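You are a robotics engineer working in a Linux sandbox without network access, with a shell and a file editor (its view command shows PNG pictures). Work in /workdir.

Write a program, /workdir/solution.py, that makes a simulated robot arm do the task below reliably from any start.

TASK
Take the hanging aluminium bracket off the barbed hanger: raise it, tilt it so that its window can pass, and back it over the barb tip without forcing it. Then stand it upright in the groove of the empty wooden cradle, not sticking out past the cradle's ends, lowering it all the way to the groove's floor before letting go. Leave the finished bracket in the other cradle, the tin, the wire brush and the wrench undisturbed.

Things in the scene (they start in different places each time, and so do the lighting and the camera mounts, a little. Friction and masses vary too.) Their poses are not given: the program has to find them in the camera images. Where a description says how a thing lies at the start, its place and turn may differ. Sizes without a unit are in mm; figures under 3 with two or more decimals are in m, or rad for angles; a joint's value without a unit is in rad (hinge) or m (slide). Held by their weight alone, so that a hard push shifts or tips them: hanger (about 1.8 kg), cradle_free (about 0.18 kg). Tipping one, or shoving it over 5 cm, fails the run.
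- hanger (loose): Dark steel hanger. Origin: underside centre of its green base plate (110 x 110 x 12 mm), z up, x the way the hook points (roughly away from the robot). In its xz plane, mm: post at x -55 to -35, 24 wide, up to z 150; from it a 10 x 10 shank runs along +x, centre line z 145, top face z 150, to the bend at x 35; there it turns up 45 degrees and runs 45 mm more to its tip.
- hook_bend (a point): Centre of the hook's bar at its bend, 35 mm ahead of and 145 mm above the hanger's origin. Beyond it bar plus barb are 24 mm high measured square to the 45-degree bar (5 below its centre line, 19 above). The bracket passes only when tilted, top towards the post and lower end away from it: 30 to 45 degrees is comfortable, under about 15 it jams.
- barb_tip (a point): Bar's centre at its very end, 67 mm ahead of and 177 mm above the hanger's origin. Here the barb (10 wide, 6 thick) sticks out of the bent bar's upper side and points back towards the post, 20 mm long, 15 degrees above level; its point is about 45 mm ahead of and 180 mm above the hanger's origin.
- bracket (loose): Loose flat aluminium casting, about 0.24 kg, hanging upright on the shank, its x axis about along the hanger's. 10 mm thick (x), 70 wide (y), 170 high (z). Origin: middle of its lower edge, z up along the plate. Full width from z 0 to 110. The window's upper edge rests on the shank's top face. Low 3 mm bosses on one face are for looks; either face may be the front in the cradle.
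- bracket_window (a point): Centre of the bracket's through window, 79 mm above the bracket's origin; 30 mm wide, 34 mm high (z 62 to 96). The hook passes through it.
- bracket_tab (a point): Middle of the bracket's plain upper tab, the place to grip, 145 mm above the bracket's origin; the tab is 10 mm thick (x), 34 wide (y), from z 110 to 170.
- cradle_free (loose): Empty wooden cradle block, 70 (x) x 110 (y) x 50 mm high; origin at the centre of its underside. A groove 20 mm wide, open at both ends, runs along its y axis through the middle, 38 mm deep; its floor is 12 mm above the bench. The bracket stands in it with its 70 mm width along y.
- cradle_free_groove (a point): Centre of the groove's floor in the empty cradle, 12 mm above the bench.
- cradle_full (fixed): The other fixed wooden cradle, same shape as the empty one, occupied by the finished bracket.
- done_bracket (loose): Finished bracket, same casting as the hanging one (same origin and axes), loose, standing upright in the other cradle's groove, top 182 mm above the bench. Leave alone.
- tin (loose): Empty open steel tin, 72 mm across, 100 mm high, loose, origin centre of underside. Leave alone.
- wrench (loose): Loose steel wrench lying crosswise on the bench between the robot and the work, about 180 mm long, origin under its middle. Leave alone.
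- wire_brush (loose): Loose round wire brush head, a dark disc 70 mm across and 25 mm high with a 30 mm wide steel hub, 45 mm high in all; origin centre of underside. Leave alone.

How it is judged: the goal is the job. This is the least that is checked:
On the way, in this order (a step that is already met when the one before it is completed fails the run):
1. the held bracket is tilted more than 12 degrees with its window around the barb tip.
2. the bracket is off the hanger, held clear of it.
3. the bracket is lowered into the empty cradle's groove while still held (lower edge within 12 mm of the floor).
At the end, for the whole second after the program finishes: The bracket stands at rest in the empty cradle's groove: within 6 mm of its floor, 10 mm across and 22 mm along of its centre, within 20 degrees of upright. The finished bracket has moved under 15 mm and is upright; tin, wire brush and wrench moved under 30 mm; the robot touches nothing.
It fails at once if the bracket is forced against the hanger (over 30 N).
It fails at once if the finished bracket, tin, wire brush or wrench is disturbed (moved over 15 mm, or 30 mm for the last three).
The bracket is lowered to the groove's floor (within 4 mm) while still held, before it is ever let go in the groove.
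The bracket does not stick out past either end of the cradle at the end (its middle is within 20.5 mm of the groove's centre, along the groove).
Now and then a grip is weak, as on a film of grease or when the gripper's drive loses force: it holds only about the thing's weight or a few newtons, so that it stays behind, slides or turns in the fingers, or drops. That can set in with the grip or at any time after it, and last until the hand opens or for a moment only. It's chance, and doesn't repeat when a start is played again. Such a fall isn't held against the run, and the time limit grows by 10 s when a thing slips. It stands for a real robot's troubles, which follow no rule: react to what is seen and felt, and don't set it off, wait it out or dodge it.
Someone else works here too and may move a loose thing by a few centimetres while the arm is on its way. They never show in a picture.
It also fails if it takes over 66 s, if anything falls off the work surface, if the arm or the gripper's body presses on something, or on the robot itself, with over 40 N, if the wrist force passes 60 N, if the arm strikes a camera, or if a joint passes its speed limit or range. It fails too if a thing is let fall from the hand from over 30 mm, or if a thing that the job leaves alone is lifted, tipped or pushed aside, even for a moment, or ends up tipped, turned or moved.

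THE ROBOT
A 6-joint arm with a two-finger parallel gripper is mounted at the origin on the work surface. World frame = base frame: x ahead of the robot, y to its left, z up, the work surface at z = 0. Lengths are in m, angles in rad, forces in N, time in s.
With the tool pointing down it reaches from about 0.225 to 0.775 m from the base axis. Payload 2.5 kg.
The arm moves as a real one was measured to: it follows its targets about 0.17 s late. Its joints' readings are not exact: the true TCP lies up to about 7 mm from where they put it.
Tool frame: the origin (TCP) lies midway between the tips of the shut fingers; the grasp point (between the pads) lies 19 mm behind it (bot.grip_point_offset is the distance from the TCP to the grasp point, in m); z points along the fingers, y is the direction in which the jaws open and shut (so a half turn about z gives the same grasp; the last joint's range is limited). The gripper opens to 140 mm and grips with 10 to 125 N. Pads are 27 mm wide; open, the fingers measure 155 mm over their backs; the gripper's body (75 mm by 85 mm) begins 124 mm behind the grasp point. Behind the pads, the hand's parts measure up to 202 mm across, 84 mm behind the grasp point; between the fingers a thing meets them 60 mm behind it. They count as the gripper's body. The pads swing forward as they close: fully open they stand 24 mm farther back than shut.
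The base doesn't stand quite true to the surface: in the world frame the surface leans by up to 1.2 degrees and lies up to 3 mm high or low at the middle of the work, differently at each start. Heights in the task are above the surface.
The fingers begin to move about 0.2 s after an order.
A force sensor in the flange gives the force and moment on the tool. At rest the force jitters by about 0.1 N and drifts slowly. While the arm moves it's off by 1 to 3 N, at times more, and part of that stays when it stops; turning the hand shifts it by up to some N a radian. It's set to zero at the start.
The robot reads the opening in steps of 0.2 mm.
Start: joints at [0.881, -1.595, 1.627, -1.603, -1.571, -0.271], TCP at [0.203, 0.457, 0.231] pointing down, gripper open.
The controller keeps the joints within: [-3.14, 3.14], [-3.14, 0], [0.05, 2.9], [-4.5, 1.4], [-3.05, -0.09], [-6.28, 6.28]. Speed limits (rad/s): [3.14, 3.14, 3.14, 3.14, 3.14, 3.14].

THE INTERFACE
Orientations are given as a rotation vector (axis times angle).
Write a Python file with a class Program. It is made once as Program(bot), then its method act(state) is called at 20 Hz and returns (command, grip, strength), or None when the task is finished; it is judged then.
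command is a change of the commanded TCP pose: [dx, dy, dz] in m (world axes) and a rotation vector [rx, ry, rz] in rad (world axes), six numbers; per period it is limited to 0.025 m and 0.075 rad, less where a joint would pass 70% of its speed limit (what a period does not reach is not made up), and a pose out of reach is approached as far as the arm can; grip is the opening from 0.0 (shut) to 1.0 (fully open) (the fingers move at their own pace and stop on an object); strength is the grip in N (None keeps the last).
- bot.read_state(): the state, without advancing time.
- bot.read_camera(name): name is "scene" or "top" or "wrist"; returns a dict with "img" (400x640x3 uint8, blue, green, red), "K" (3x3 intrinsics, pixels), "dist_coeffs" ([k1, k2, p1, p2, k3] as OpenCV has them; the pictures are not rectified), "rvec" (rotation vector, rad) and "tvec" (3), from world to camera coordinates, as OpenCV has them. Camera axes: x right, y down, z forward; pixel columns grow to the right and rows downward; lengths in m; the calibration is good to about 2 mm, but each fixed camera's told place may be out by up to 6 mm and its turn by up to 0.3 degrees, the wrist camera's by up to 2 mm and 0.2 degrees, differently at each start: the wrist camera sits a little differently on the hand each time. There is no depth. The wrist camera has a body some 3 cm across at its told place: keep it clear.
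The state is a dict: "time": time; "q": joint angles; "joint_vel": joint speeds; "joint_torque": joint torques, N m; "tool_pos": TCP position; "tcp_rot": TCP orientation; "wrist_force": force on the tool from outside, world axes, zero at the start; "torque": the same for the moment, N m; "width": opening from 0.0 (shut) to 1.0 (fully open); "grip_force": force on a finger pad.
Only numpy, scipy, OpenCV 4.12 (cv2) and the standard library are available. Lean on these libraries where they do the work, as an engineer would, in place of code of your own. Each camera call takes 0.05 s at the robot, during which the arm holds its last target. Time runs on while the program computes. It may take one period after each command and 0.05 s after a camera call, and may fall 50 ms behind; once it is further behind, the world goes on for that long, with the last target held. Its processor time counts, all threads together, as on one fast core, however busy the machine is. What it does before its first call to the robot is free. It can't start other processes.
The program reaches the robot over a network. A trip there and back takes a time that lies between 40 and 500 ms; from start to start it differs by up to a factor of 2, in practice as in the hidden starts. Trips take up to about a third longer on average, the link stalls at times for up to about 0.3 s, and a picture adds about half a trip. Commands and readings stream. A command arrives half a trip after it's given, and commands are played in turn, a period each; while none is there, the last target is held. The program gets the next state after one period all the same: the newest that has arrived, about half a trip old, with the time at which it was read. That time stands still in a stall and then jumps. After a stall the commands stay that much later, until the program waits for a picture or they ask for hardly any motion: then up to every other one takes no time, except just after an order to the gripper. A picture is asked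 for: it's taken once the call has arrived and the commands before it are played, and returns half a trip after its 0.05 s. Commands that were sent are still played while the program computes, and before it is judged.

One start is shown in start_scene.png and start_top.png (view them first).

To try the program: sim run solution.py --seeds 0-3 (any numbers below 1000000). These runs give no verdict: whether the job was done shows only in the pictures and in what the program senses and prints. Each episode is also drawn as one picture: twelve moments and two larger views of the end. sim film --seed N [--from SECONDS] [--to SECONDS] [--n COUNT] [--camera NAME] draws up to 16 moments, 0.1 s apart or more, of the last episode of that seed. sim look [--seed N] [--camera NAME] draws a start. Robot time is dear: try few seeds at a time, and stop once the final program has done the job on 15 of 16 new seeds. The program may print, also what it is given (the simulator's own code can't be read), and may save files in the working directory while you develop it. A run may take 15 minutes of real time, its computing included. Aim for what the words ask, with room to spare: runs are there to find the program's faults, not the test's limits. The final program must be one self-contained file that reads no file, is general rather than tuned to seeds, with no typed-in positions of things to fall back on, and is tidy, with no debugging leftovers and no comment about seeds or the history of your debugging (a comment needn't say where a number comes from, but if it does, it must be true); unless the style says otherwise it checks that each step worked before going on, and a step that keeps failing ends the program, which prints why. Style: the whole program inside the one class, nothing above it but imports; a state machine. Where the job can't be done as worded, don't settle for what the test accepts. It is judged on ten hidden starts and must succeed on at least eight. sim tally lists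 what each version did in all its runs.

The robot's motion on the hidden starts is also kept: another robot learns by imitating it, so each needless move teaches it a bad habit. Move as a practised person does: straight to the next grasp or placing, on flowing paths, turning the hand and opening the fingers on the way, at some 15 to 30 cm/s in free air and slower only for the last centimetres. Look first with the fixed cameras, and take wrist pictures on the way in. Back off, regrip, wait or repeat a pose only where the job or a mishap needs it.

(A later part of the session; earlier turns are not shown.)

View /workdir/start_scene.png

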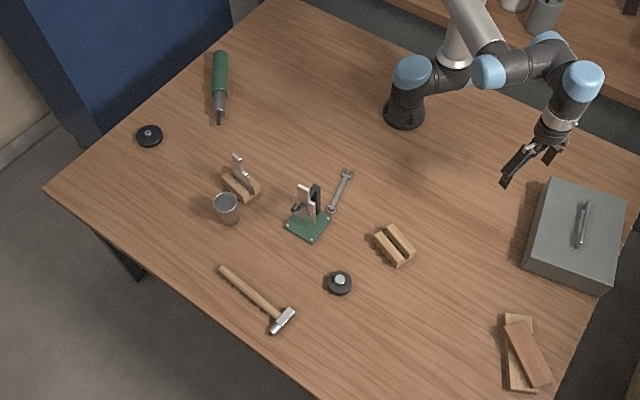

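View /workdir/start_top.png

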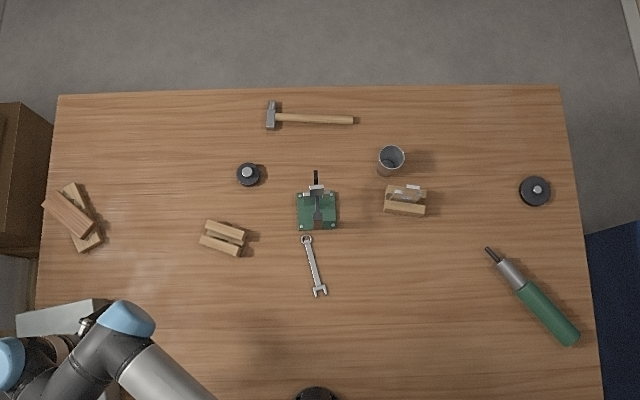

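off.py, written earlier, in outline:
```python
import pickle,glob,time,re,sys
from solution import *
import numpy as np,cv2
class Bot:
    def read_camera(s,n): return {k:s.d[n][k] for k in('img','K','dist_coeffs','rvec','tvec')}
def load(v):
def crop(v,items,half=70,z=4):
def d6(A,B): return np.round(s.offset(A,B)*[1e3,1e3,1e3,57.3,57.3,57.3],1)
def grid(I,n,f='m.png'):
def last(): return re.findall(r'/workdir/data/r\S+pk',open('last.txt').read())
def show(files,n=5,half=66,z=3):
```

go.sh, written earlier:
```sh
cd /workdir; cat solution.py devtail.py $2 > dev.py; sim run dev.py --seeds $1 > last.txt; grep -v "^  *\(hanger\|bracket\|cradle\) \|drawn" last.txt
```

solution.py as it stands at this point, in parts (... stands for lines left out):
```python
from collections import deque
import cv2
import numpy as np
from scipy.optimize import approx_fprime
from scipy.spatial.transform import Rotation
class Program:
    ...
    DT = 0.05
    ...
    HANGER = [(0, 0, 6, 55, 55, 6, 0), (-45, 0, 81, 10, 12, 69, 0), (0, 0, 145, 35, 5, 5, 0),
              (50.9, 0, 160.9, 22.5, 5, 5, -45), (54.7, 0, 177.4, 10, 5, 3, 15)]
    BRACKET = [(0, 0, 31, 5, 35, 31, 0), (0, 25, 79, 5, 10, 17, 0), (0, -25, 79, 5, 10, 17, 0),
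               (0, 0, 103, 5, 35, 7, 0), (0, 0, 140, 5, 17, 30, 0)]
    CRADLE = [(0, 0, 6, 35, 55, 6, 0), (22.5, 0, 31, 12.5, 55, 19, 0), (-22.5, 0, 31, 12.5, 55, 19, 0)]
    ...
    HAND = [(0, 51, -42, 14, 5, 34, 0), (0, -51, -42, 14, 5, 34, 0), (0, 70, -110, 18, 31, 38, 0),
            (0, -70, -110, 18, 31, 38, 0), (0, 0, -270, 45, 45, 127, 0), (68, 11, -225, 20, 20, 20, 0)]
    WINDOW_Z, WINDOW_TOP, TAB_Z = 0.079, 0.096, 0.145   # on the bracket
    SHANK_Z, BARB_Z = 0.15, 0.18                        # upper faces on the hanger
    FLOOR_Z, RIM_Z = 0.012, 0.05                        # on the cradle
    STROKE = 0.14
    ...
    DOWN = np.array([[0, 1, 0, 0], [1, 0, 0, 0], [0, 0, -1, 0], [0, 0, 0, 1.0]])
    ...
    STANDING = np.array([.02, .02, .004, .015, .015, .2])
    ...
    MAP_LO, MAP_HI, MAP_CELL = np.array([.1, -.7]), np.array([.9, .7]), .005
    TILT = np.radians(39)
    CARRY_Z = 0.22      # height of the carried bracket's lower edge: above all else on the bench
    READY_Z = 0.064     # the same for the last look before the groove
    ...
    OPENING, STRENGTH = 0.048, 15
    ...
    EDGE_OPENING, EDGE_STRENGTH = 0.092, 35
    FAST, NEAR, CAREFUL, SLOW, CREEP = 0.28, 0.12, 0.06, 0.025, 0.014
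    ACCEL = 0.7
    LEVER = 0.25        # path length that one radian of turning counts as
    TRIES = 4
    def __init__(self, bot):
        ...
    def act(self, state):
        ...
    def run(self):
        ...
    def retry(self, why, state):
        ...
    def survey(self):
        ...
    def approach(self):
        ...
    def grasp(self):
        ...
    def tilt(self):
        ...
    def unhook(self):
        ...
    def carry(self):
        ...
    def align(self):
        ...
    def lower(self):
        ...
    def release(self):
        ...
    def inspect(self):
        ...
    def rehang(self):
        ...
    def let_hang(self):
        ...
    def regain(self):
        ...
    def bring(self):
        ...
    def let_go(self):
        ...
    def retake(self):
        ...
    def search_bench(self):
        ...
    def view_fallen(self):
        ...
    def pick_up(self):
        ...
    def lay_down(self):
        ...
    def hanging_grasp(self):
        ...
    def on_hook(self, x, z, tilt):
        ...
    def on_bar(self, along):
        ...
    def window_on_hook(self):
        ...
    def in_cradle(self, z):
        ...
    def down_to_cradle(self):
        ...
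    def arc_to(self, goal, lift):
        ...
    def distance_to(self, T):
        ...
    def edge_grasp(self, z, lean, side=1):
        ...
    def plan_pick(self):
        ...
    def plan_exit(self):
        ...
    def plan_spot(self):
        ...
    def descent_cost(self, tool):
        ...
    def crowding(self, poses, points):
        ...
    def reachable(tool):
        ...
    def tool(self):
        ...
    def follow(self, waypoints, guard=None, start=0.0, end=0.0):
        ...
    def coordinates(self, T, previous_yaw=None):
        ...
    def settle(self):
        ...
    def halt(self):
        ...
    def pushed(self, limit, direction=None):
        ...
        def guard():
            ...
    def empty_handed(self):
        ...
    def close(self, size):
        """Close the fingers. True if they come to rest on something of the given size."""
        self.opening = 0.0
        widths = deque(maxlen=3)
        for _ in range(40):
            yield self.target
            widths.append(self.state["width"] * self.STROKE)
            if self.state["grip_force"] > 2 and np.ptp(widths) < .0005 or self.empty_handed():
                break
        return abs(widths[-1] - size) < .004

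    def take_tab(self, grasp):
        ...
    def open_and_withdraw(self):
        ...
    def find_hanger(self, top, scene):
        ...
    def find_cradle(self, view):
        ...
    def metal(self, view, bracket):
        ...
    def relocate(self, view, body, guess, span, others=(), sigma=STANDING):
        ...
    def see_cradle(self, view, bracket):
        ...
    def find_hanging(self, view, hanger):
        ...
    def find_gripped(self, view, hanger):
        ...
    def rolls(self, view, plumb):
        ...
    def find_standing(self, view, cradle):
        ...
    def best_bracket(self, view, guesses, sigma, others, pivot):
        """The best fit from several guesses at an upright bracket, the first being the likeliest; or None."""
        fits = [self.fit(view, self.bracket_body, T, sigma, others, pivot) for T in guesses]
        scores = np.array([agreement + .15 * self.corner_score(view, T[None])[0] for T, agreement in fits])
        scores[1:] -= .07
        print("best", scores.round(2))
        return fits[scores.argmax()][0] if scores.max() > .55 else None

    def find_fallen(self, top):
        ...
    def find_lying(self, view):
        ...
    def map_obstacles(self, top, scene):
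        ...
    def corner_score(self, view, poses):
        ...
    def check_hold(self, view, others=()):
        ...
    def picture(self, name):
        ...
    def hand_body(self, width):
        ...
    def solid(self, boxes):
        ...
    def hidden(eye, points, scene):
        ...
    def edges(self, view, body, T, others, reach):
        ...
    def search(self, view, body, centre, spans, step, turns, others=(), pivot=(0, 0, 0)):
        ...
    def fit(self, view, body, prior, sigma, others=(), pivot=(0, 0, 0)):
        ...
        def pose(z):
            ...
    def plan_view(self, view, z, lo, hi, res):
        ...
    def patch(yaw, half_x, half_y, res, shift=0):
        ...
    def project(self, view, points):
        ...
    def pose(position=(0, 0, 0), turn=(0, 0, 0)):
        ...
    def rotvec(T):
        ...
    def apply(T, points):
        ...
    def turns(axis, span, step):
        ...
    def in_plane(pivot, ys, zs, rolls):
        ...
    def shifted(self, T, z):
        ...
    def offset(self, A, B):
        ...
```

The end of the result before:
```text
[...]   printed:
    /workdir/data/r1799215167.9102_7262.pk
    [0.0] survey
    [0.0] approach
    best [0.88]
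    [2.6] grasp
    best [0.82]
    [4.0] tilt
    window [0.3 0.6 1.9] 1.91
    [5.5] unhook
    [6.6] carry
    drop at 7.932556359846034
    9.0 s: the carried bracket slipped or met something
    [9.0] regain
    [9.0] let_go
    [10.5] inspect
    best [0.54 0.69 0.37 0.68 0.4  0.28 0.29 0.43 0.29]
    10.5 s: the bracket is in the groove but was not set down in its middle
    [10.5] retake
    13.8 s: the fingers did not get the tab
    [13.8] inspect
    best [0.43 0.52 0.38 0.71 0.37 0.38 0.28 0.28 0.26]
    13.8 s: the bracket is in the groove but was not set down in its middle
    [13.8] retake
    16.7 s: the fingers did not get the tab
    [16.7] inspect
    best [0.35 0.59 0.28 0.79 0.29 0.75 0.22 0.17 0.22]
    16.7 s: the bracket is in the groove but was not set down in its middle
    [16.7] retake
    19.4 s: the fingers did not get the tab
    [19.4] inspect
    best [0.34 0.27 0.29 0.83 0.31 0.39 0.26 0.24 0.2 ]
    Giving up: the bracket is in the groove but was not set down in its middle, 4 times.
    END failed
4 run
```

```bash
cd /workdir; python3 -c "
from off import *
L=last();I=[]
def full(p):
    im=p['img'].copy()
    if p['fits']:
      F={}
      for n,T,q in p['fits']:
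        if q>F.get(n,(0,0))[0]:F[n]=(q,T)
      for n,(q,T) in F.items():
        b=getattr(s,n+'_body');w=s.apply(T,b['points'])
        for u in s.project(p,w[~s.hidden(p['eye'],w,[(b,T)])])[::2]:cv2.circle(im,(int(round(u[0])),int(round(u[1]))),0,(0,0,255),-1)
    cv2.putText(im,'%s %.1f %s'%(p['state'],p['time'],[round(x[0],2) for x in F.values()] if p['fits'] else ''),(5,20),0,.6,(255,255,255),2);return im
for f,ix in zip(L,([6],[6,8,9,10,11,12],[6,7,8],[6,7])):
    P=pickle.load(open(f,'rb'))[1];I+=[full(P[i]) for i in ix]
grid(I,3);trace(L[1],('pick_up',),3)" | head -48
```

View /workdir/m.png

```text
18.29 pick_up [ 432.72 -174.02  260.2 ] [ 0.31  0.54 -0.2 ] [ 0.09 -0.41  0.39] [-0.03  0.01 -0.01] 92.0 0.0
18.88 pick_up [ 432.75 -173.93  259.98] [1.44 2.62 0.02] [ 0.27 -0.21  0.25] [ 0.    0.01 -0.01] 92.0 0.0
19.03 pick_up [ 433.34 -172.74  259.96] [3.72 6.82 0.04] [-0.24 -0.04  0.26] [-0.03  0.01  0.  ] 92.0 0.0
19.18 pick_up [ 434.83 -169.67  259.91] [ 6.39 11.56  0.09] [ 0.34 -0.09  0.78] [-0.11  0.02 -0.01] 92.0 0.0
19.32 pick_up [ 437.78 -163.69  259.53] [ 7.73 13.63  0.47] [ 0.22 -0.35  0.16] [-0.35 -0.02 -0.  ] 92.0 0.0
19.48 pick_up [ 441.82 -155.88  259.17] [ 7.97 13.87  0.83] [-0.02 -1.83 -0.4 ] [-0.65 -0.05 -0.  ] 92.0 0.0
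19.62 pick_up [ 445.62 -148.51  259.16] [ 8.45 14.54  0.84] [ 0.48 -2.33 -0.81] [-0.87 -0.08 -0.01] 92.0 0.0
19.78 pick_up [ 450.05 -139.99  259.17] [ 7.52 12.6  -0.9 ] [ 1.05 -2.51 -1.31] [-1.14 -0.09 -0.01] 92.0 0.0
19.93 pick_up [ 453.98 -132.79  259.07] [  5.23   8.47 -16.9 ] [ 0.76 -3.18 -1.59] [-1.36 -0.13 -0.01] 92.0 0.0
20.03 pick_up [ 456.57 -128.64  256.5 ] [  2.8    4.63 -48.34] [ 0.9  -2.83 -2.47] [-1.44 -0.13 -0.02] 92.0 0.0
20.23 pick_up [ 459.13 -125.07  235.91] [  0.24   1.06 -69.04] [ 1.48 -2.29 -1.13] [-1.45 -0.12 -0.02] 92.0 0.0
20.34 pick_up [ 459.61 -124.72  214.93] [ -0.24   0.71 -89.39] [ 0.85 -2.25 -1.56] [-1.48 -0.13 -0.  ] 92.0 0.0
20.52 pick_up [ 459.77 -124.57  168.61] [ -0.39   0.55 -82.67] [ 1.02 -2.57 -2.58] [-1.54 -0.12 -0.01] 92.0 0.0
20.68 pick_up [ 459.81 -124.58  126.76] [ -0.44   0.56 -67.32] [ 1.17 -2.24 -2.89] [-1.55 -0.14 -0.  ] 92.0 0.0
20.83 pick_up [ 459.65 -124.38   89.2 ] [ -0.27   0.37 -42.22] [ 1.09 -2.5  -3.18] [-1.65 -0.13 -0.  ] 92.0 0.0
20.98 pick_up [ 459.42 -124.12   63.01] [ -0.05   0.1  -24.96] [ 0.84 -2.03 -2.63] [-1.62 -0.13 -0.01] 92.0 0.0
21.12 pick_up [ 459.37 -124.03   49.17] [  0.     0.02 -20.05] [ 1.36 -1.95 -2.68] [-1.58 -0.13 -0.  ] 92.0 0.0
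21.27 pick_up [ 459.4  -124.05   39.11] [ -0.02   0.03 -18.89] [ 1.59 -2.27 -1.88] [-1.56 -0.12 -0.01] 92.0 0.0
21.43 pick_up [ 459.51 -124.06   30.06] [ -0.14   0.05 -13.85] [ 3.31 -1.24 -0.6 ] [-1.44 -0.17 -0.12] 92.0 0.0
21.58 pick_up [ 459.46 -124.     21.24] [-0.09 -0.01 -7.11] [ 2.5  -1.75 -1.9 ] [-1.52 -0.18 -0.09] 92.0 0.0
21.73 pick_up [ 459.46 -123.98   17.  ] [-0.08 -0.03 -4.96] [ 2.72 -1.67 -1.38] [-1.51 -0.17 -0.1 ] 92.0 0.0
21.88 pick_up [ 459.48 -124.01   14.44] [-0.1  -0.   -4.48] [ 2.84 -1.63 -1.61] [-1.51 -0.16 -0.09] 92.0 0.0
22.02 pick_up [ 459.48 -124.01   12.29] [-0.1   0.   -4.41] [ 2.78 -1.64 -1.67] [-1.5  -0.16 -0.08] 92.0 0.0
22.18 pick_up [ 459.46 -124.01   10.07] [-0.09 -0.   -4.27] [ 2.01 -1.47 -2.26] [-1.52 -0.17 -0.08] 92.0 0.0
22.29 pick_up [ 459.57 -124.19    8.61] [-0.19  0.17 -4.9 ] [ 1.48 -1.46 -2.97] [-1.53 -0.14 -0.03] 92.0 0.0
22.48 pick_up [ 459.47 -124.04    6.1 ] [-0.1   0.03 -4.46] [ 1.21 -1.98 -2.61] [-1.55 -0.12 -0.  ] 92.0 0.0
22.62 pick_up [ 459.67 -123.96    4.87] [ 0.02 -1.82  2.44] [-1.39 -5.07 15.84] [ 2.77 -0.01  0.64] 92.0 9.2
22.78 pick_up [ 459.71 -123.97    4.85] [ 0.16 -3.62  4.29] [-2.32 -3.94 15.86] [2.99 0.17 0.88] 92.0 9.1
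22.93 pick_up [ 459.67 -125.51    6.76] [ 0.19 -2.07 11.43] [ 1.2  -2.41 -2.49] [-1.55 -0.14 -0.01] 92.0 0.0
23.08 pick_up [ 459.8  -127.14    9.72] [ 0.06 -0.45 30.76] [ 1.5  -2.43 -3.07] [-1.6  -0.14 -0.02] 92.0 0.0
23.23 pick_up [ 459.8  -127.46   17.64] [ 0.07 -0.12 61.06] [ 1.11 -2.21 -4.11] [-1.63 -0.14 -0.01] 91.8 0.0
23.38 pick_up [ 459.82 -127.57   37.51] [ 0.04 -0.02 83.1 ] [ 1.49 -2.61 -4.42] [-1.66 -0.13 -0.01] 92.0 0.0
23.53 pick_up [ 460.08 -127.88   71.66] [-0.21  0.29 90.84] [ 1.47 -1.32 -3.97] [-1.59 -0.13  0.  ] 92.0 0.0
23.68 pick_up [ 460.25 -128.09  112.05] [-0.39  0.51 92.22] [ 0.14 -2.65 -3.03] [-1.56 -0.14 -0.  ] 92.0 0.0
23.82 pick_up [ 460.32 -128.18  151.4 ] [-0.46  0.59 86.75] [ 0.61 -1.29 -3.08] [-1.55 -0.12 -0.  ] 92.0 0.0
23.98 pick_up [ 460.36 -128.22  192.88] [-0.49  0.63 61.09] [ 1.16 -2.4  -2.56] [-1.51 -0.12 -0.  ] 92.0 0.0
26.52 pick_up [ 440.71 -179.6   260.  ] [ 0.59  1.8  -0.  ] [ 0.13 -0.35  0.26] [-0.03  0.01 -0.01] 92.0 0.0
26.68 pick_up [ 440.91 -178.8   260.01] [ 1.89  5.47 -0.01] [ 0.04 -0.1  -0.1 ] [-0.03  0.01  0.01] 92.0 0.0
26.82 pick_up [ 441.62 -176.45  259.96] [ 3.75 10.79  0.04] [0.26 0.32 0.05] [-0.07  0.   -0.01] 92.0 0.0
26.98 pick_up [ 443.22 -171.3   259.69] [ 5.02 14.19  0.31] [ 0.01 -0.35 -0.13] [-0.25 -0.01 -0.  ] 92.0 0.0
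27.13 pick_up [ 445.64 -163.5   259.32] [ 5.46 14.92  0.68] [ 0.66 -2.14  0.23] [-0.52 -0.05  0.  ] 92.0 0.0
27.27 pick_up [ 448.17 -155.61  259.14] [ 5.8  15.57  0.86] [ 0.84 -1.84 -0.6 ] [-0.78 -0.08 -0.01] 92.0 0.0
27.43 pick_up [ 450.96 -147.03  259.12] [ 5.79 15.28  0.88] [ 0.97 -2.32 -1.32] [-1.02 -0.1  -0.01] 92.0 0.0
27.57 pick_up [ 453.81 -138.47  259.17] [ 4.84 12.34 -5.  ] [ 0.12 -2.84 -2.28] [-1.27 -0.12 -0.01] 92.0 0.0
27.73 pick_up [ 456.67 -130.71  258.11] [  2.63   6.53 -26.66] [ 0.53 -3.06 -2.13] [-1.44 -0.15 -0.02] 92.0 0.0
27.88 pick_up [ 458.52 -126.57  248.78] [  0.78   2.4  -55.58] [ 1.39 -1.76 -1.57] [-1.49 -0.14 -0.02] 92.0 0.0
28.02 pick_up [ 459.45 -125.1   223.82] [ -0.15   0.93 -71.65] [ 0.54 -1.67 -2.41] [-1.49 -0.15  0.  ] 92.0 0.0
28.18 pick_up [ 459.71 -124.81  184.82] [ -0.41   0.64 -73.69] [ 0.34 -2.5  -2.78] [-1.54 -0.15 -0.01] 92.0 0.0
Exception ignored on flushing sys.stdout:
BrokenPipeError: [Errno 32] Broken pipe
```

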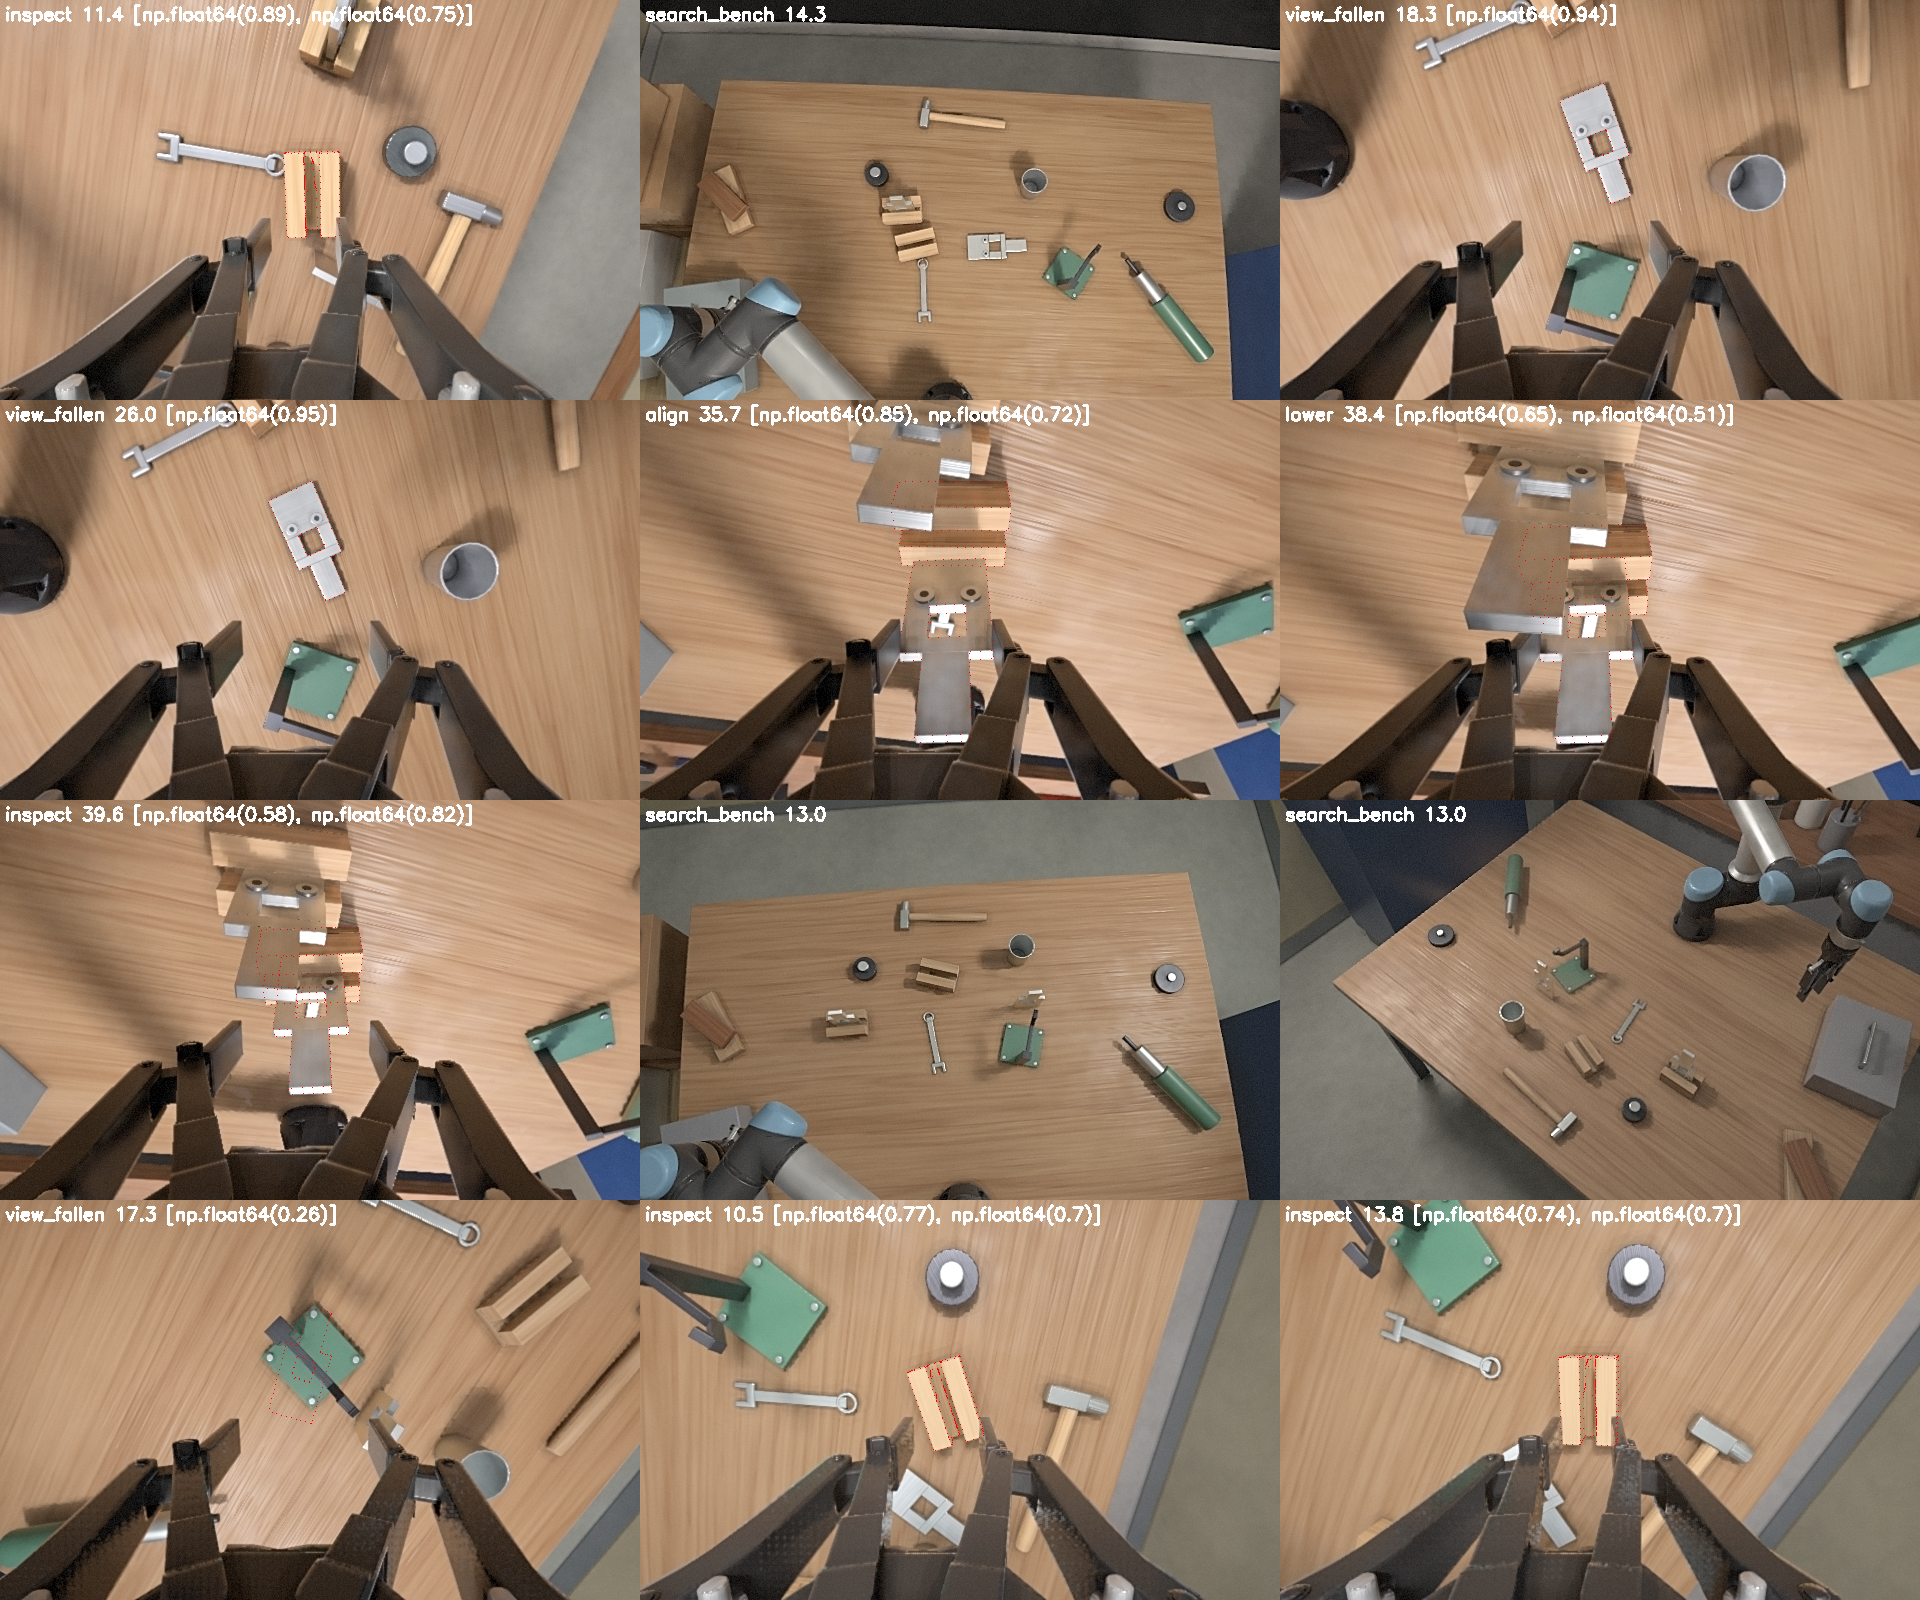

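```bash
cd /workdir; cp last.txt drop1.txt; python3 - <<'E'
s=open('/workdir/solution.py').read()
def rep(a,b):
    global s
    assert s.count(a)==1,(a,s.count(a));s=s.replace(a,b)
rep('''        self.opening = 0.0
        widths = deque(maxlen=3)
''','''        before, self.opening = self.opening, 0.0
        widths = deque([before], maxlen=3)
''')
rep('''            if self.state["grip_force"] > 2 and np.ptp(widths) < .0005 or self.empty_handed():''','''            at_rest = widths[-1] < before - .003 and np.ptp(widths) < .0005 and not self.stale
            if at_rest and self.state["grip_force"] > 2 or self.empty_handed():''')
rep('''        scores[1:] -= .07
''','''        scores -= [self.metal(view, T) < .5 for T, _ in fits]
        scores[1:] -= .07
''')
open('/workdir/solution.py','w').write(s)
E
cat > t6.py <<'E'
from off import *
for f in sorted(glob.glob('data/r*')):
    out=[]
    for p in pickle.load(open(f,'rb'))[1]:
        F=[(q,T) for n,T,q in p['fits'] if n=='bracket']
        if p['state'] in('approach','grasp','inspect') and F:out.append((p['state'][0],round(float(s.metal(p,max(F,key=lambda x:x[0])[1])),2)))
    print(out)
E
python3 t6.py; bash go.sh 14-21 | grep -v "^    \[\|best"
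```

```text
[('a', 1.0), ('g', 1.0)]
[('a', 1.0), ('g', 1.0)]
[('a', 1.0), ('g', 1.0)]
[('a', 1.0), ('g', 1.0)]
[('a', 1.0), ('g', 1.0)]
[('a', 1.0), ('g', 1.0)]
[('a', 1.0), ('g', 1.0), ('a', 1.0), ('g', 1.0)]
[('a', 1.0), ('g', 1.0), ('a', 1.0), ('g', 0.38), ('a', 0.86), ('g', 0.33), ('a', 0.86), ('g', 0.57), ('a', 0.86), ('g', 0.76)]
[('a', 1.0), ('g', 1.0)]
[('a', 1.0), ('g', 1.0)]
[('a', 1.0), ('g', 1.0)]
[('a', 1.0), ('g', 1.0)]
[('a', 1.0), ('g', 1.0)]
[('a', 1.0), ('g', 1.0)]
[('a', 1.0), ('g', 1.0)]
[('a', 1.0), ('g', 1.0)]
[('a', 1.0), ('g', 1.0)]
[('a', 1.0), ('g', 1.0), ('i', 1.0)]
[('a', 1.0), ('g', 1.0), ('i', 0.0), ('i', 0.0), ('i', 0.0), ('i', 0.0)]
[('a', 1.0), ('g', 1.0), ('i', 0.0), ('i', 0.0), ('i', 0.0), ('i', 0.0)]
seed 14: ran (15.39 s, 0.36 s of it while the program computed)
  peaks (forces smoothed over 0.04 s; joint_speed as a share of its limit): {'wrist_N': 20.46, 'joint_speed': 0.43}
  printed:
    /workdir/data/r1799215244.4908_9530.pk
    window [-0.2  0.1  1.6] 2.27
    window [ 0.4 -0.4  0. ] 1.77
    window [ 0.  -0.1  0.4] 2.12
    seated 0.0009063298182967472 1.2315164271303747e-05 -0.004045749935315151 True
    END done
seed 15: ran (14.51 s, 0.31 s of it while the program computed)
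  peaks (forces smoothed over 0.04 s; joint_speed as a share of its limit): {'wrist_N': 34.79, 'joint_speed': 0.42}
  printed:
    /workdir/data/r1799215244.5381_867.pk
    window [-0.4 -0.2 -0.3] 1.82
    window [ 0.2 -0.7  0.1] 1.55
    window [-0.2  0.4  0.8] 1.89
    seated 0.002099637236819829 -0.002754105958109404 -0.0020290986534200455 True
    END done
seed 16: ran (14.83 s, 0.36 s of it while the program computed)
  peaks (forces smoothed over 0.04 s; joint_speed as a share of its limit): {'wrist_N': 12.36, 'joint_speed': 0.5}; upsets: ['cradle_free was moved 20 mm at 4.6 s']
  printed:
    /workdir/data/r1799215244.6586_5348.pk
    window [-0.1  0.4 -1. ] 2.05
    window [ 0.3 -0.2 -4. ] 1.77
    window [ 0.3  0.8 -1.7] 2.19
    seated 0.0006377943932932562 -0.000804488669639003 -0.0014163920303563154 True
    END done
seed 17: ran (15.76 s, 0.31 s of it while the program computed)
  peaks (forces smoothed over 0.04 s; joint_speed as a share of its limit): {'wrist_N': 17.99, 'joint_speed': 0.45}
  printed:
    /workdir/data/r1799215244.6348_7648.pk
    window [0.5 0.1 0.8] 1.7
    window [0.2 0.1 3.5] 1.55
    window [-0.   0.1  2.1] 1.81
    seated 0.0013610082838866888 0.00028331502500314465 -0.005066431771921325 True
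    END done
seed 18: ran (15.26 s, 0.33 s of it while the program computed)
  peaks (forces smoothed over 0.04 s; joint_speed as a share of its limit): {'wrist_N': 14.92, 'joint_speed': 0.43}; upsets: ['cradle_free was moved 35 mm at 10.1 s']
  printed:
    /workdir/data/r1799215254.3539_7166.pk
    window [-0.1  0.1 -1.3] 2.92
    window [0.3 0.3 1.3] 1.95
    window [0.1 0.3 0.3] 2.54
    seated 0.0006990936660716818 -0.0011730313414446414 -0.0021050555632896057 True
    END done
seed 19: ran (14.38 s, 0.31 s of it while the program computed)
  peaks (forces smoothed over 0.04 s; joint_speed as a share of its limit): {'wrist_N': 29.82, 'joint_speed': 0.42}
  printed:
    /workdir/data/r1799215255.1075_1804.pk
    window [-0.3  0.   0.7] 1.95
    window [ 0.2  0.  -0.1] 1.99
    window [ 0.2  0.6 -0.8] 2.42
    seated 0.0011046759711036414 -0.0006495452583968886 0.00020106036655222898 True
    END done
seed 20: ran (15.13 s, 0.31 s of it while the program computed)
  peaks (forces smoothed over 0.04 s; joint_speed as a share of its limit): {'wrist_N': 29.81, 'joint_speed': 0.49}; upsets: ['cradle_free was moved 26 mm at 9.9 s']
  printed:
    /workdir/data/r1799215255.9637_9539.pk
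    window [-0.1  0.1 -0.2] 2.55
    window [-0.3  0.1 -5.3] 1.76
    window [ 0.   0.9 -0. ] 2.35
    seated 9.226900948433592e-05 -0.006847093679614447 -0.0015600774019797134 True
    END done
seed 21: ran (17.13 s, 0.32 s of it while the program computed)
  peaks (forces smoothed over 0.04 s; joint_speed as a share of its limit): {'wrist_N': 14.89, 'joint_speed': 0.56}
  printed:
    /workdir/data/r1799215257.9536_1548.pk
    window [-0.   0.4  0.6] 1.46
    window [ 0.5 -0.   2.8] 2.66
    window [ 0.3 -0.2  3.4] 2.53
    seated 0.0008235991364547446 0.00019590610615893844 -0.004267760320014614 True
    END done
8 run
```

```bash
cd /workdir; cat > t7.py <<'E'
from off import *
for f in last():
    l,P=pickle.load(open(f,'rb'))
    F=np.array([x[0]['wrist_force'] for x in l if x[2]=='unhook']);g=np.array([x[0]['grip_force'] for x in l if x[2] in('tilt','unhook','carry','lower')])
    Ft=np.array([x[0]['wrist_force'] for x in l if x[2] in('tilt','grasp')])
    lo=[x[0] for x in l if x[2]=='lower'];c=np.array([x[0]['wrist_force'] for x in l if x[2]=='carry'])
    i=[p for p in P if p['state']=='inspect'][-1];C=i['fits'][0][1];B=max(i['fits'][1:],key=lambda x:x[2])[1]
    print('hook %.1f'%np.linalg.norm(F-np.median(F[:4],0),axis=1).max(),'tilt %.1f carry %.1f'%(np.linalg.norm(Ft-Ft[0],axis=1).max(),np.linalg.norm(c-c[0],axis=1).max()),'grip',g.min().round(1),g.max().round(1),'vz',np.diff([x['tool_pos'][2] for x in lo[-6:]])*2e4,'end',d6(C,B))
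E
python3 t7.py; python3 -c "
from off import *
L=last();trace(L[1],('lower','release'))" | tail -38|head -24; grep drawn last.txt
```

```bash
cd /workdir; cp $(grep "seed 20 drawn" last.txt | awk '{print $NF}') m.png
```

View /workdir/m.png

```text
hook 1.0 tilt 5.1 carry 2.9 grip 19.3 20.5 vz [-14.04 -13.55 -13.86 -13.86 -13.03] end [ 0.   0.3 12.4  0.2  0.2 -1.4]
hook 1.0 tilt 3.5 carry 2.0 grip 19.4 21.1 vz [-14.31 -14.33 -13.84 -14.03  -3.81] end [-1.  -2.4 11.7 -0.3  1.  -0.6]
hook 0.8 tilt 4.6 carry 2.2 grip 17.6 19.4 vz [-25.05 -20.09 -16.91 -15.55 -13.61] end [-2.9 -0.2 11.1  0.1  1.2 -2.5]
hook 1.4 tilt 2.8 carry 3.0 grip 17.8 19.0 vz [-11.71 -13.64 -13.97 -15.99 -13.45] end [ 0.4  0.  10.4 -0.3 -0.  -0.4]
hook 0.9 tilt 5.1 carry 3.4 grip 18.4 19.1 vz [-12.48 -18.97 -11.94 -13.67 -14.31] end [ 1.9  1.7 11.8 -0.   1.1  2. ]
hook 1.1 tilt 4.4 carry 2.9 grip 16.1 17.8 vz [-25.13 -29.47 -19.1  -16.81  -5.  ] end [-3.6  0.5 11.9  0.3  1.2 -3.6]
hook 1.0 tilt 5.6 carry 4.9 grip 17.1 19.2 vz [-18.18 -15.12 -14.01 -12.    -8.7 ] end [-1.5  1.  11.4 -0.3  1.3 -0.9]
hook 1.2 tilt 3.6 carry 2.7 grip 19.0 19.8 vz [-14.21 -14.13 -13.94 -14.42 -13.72] end [ 2.  -0.7 11.9  0.8 -0.6 -0.4]
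10.88 lower [ 484.66 -240.32  164.58] [  0.33   0.1  -14.59] [-0.57  0.03 -1.43] [-0.03  0.04  0.01] 9.4 19.4
10.93 lower [ 484.71 -240.28  161.81] [  0.33   0.08 -14.5 ] [-0.62  0.17 -1.74] [-0.03  0.04  0.02] 9.4 19.4
10.94 lower [ 484.7  -240.27  161.33] [  0.35   0.09 -15.19] [-0.81  0.15 -1.43] [-0.04  0.04  0.02] 9.4 19.4
10.94 lower [ 484.7  -240.27  161.33] [  0.37   0.09 -15.88] [-0.81  0.15 -1.43] [-0.04  0.04  0.02] 9.4 19.4
10.94 lower [ 484.7  -240.27  161.33] [  0.37   0.09 -15.88] [-0.81  0.15 -1.43] [-0.04  0.04  0.02] 9.4 19.4
11.13 lower [ 484.8  -240.11  151.93] [ 0.28 -0.06 -7.17] [-0.55 -0.01 -2.02] [-0.04  0.04  0.01] 9.4 19.4
11.18 lower [ 484.81 -240.1   151.03] [ 0.29 -0.07 -6.98] [-0.62 -0.01 -1.65] [-0.03  0.04  0.02] 9.4 19.4
11.22 lower [ 484.9  -240.15  149.97] [ 0.21 -0.01 -6.6 ] [-0.43  0.09 -1.41] [-0.04  0.02  0.02] 9.4 19.4
11.28 lower [ 484.93 -240.12  148.64] [ 0.2  -0.04 -5.97] [-0.09  0.43 -1.46] [-0.04  0.02  0.02] 9.4 19.4
11.33 lower [ 484.91 -240.09  147.2 ] [ 0.22 -0.06 -5.22] [-0.6   0.02 -1.64] [-0.03  0.04  0.02] 9.4 19.4
11.38 lower [ 484.93 -240.07  146.18] [ 0.22 -0.07 -4.89] [-0.37 -0.41 -2.06] [-0.04  0.04  0.01] 9.4 19.4
11.43 lower [ 484.94 -240.08  145.3 ] [ 0.22 -0.05 -4.71] [-0.3   0.05 -1.96] [-0.04  0.03  0.03] 9.4 19.4
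11.48 lower [ 484.97 -240.06  144.53] [ 0.2  -0.06 -4.63] [-0.64  0.12 -1.71] [-0.03  0.04  0.01] 9.4 19.4
11.53 lower [ 484.98 -240.06  143.77] [ 0.21 -0.06 -4.56] [-0.8   0.3  -1.74] [-0.03  0.05  0.02] 9.4 19.4
11.58 lower [ 485.   -240.07  143.05] [ 0.2  -0.05 -4.54] [-0.35 -0.07 -1.36] [-0.03  0.03  0.02] 9.4 19.4
11.63 lower [ 485.   -240.04  142.33] [ 0.2  -0.07 -4.52] [-0.85  0.37 -1.31] [-0.03  0.05  0.01] 9.4 19.4
11.68 lower [ 485.03 -240.04  141.64] [ 0.19 -0.06 -4.52] [-0.58  0.02 -1.56] [-0.04  0.04  0.02] 9.4 19.4
11.73 lower [ 485.04 -240.05  140.94] [ 0.2  -0.05 -4.51] [-0.83  0.27  0.89] [0.1  0.08 0.01] 9.4 19.8
11.78 lower [ 485.38 -240.18  140.75] [ 0. -0.  0.] [-1.12  2.55 12.77] [0.83 0.47 0.02] 9.4 21.1
11.82 release [ 485.63 -240.29  140.64] [-0.24  0.11  0.11] [-2.05  3.46 17.9 ] [1.16 0.58 0.01] 9.4 21.6
12.09 release [ 485.97 -240.49  140.6 ] [-0.59  0.31  0.15] [0.04 0.64 6.12] [ 0.01 -0.45  0.04] 9.4 20.5
12.14 release [ 485.79 -240.39  140.67] [-0.41  0.21  0.08] [-0.27 -0.18  3.65] [-0.19 -0.22  0.03] 9.4 20.2
12.19 release [ 485.61 -240.34  140.69] [-0.23  0.17  0.06] [ 0.06 -0.53  1.75] [-0.28 -0.22  0.03] 9.4 20.0
12.24 release [ 485.52 -240.31  140.72] [-0.14  0.14  0.03] [-0.25 -0.32  1.29] [-0.27 -0.14  0.04] 9.4 19.9
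seed 14 drawn, picture: /workdir/pics/film_55_14.png
seed 15 drawn, picture: /workdir/pics/film_55_15.png
seed 16 drawn, picture: /workdir/pics/film_55_16.png
seed 17 drawn, picture: /workdir/pics/film_55_17.png
seed 18 drawn, picture: /workdir/pics/film_55_18.png
seed 19 drawn, picture: /workdir/pics/film_55_19.png
seed 20 drawn, picture: /workdir/pics/film_55_20.png
seed 21 drawn, picture: /workdir/pics/film_55_21.png
```

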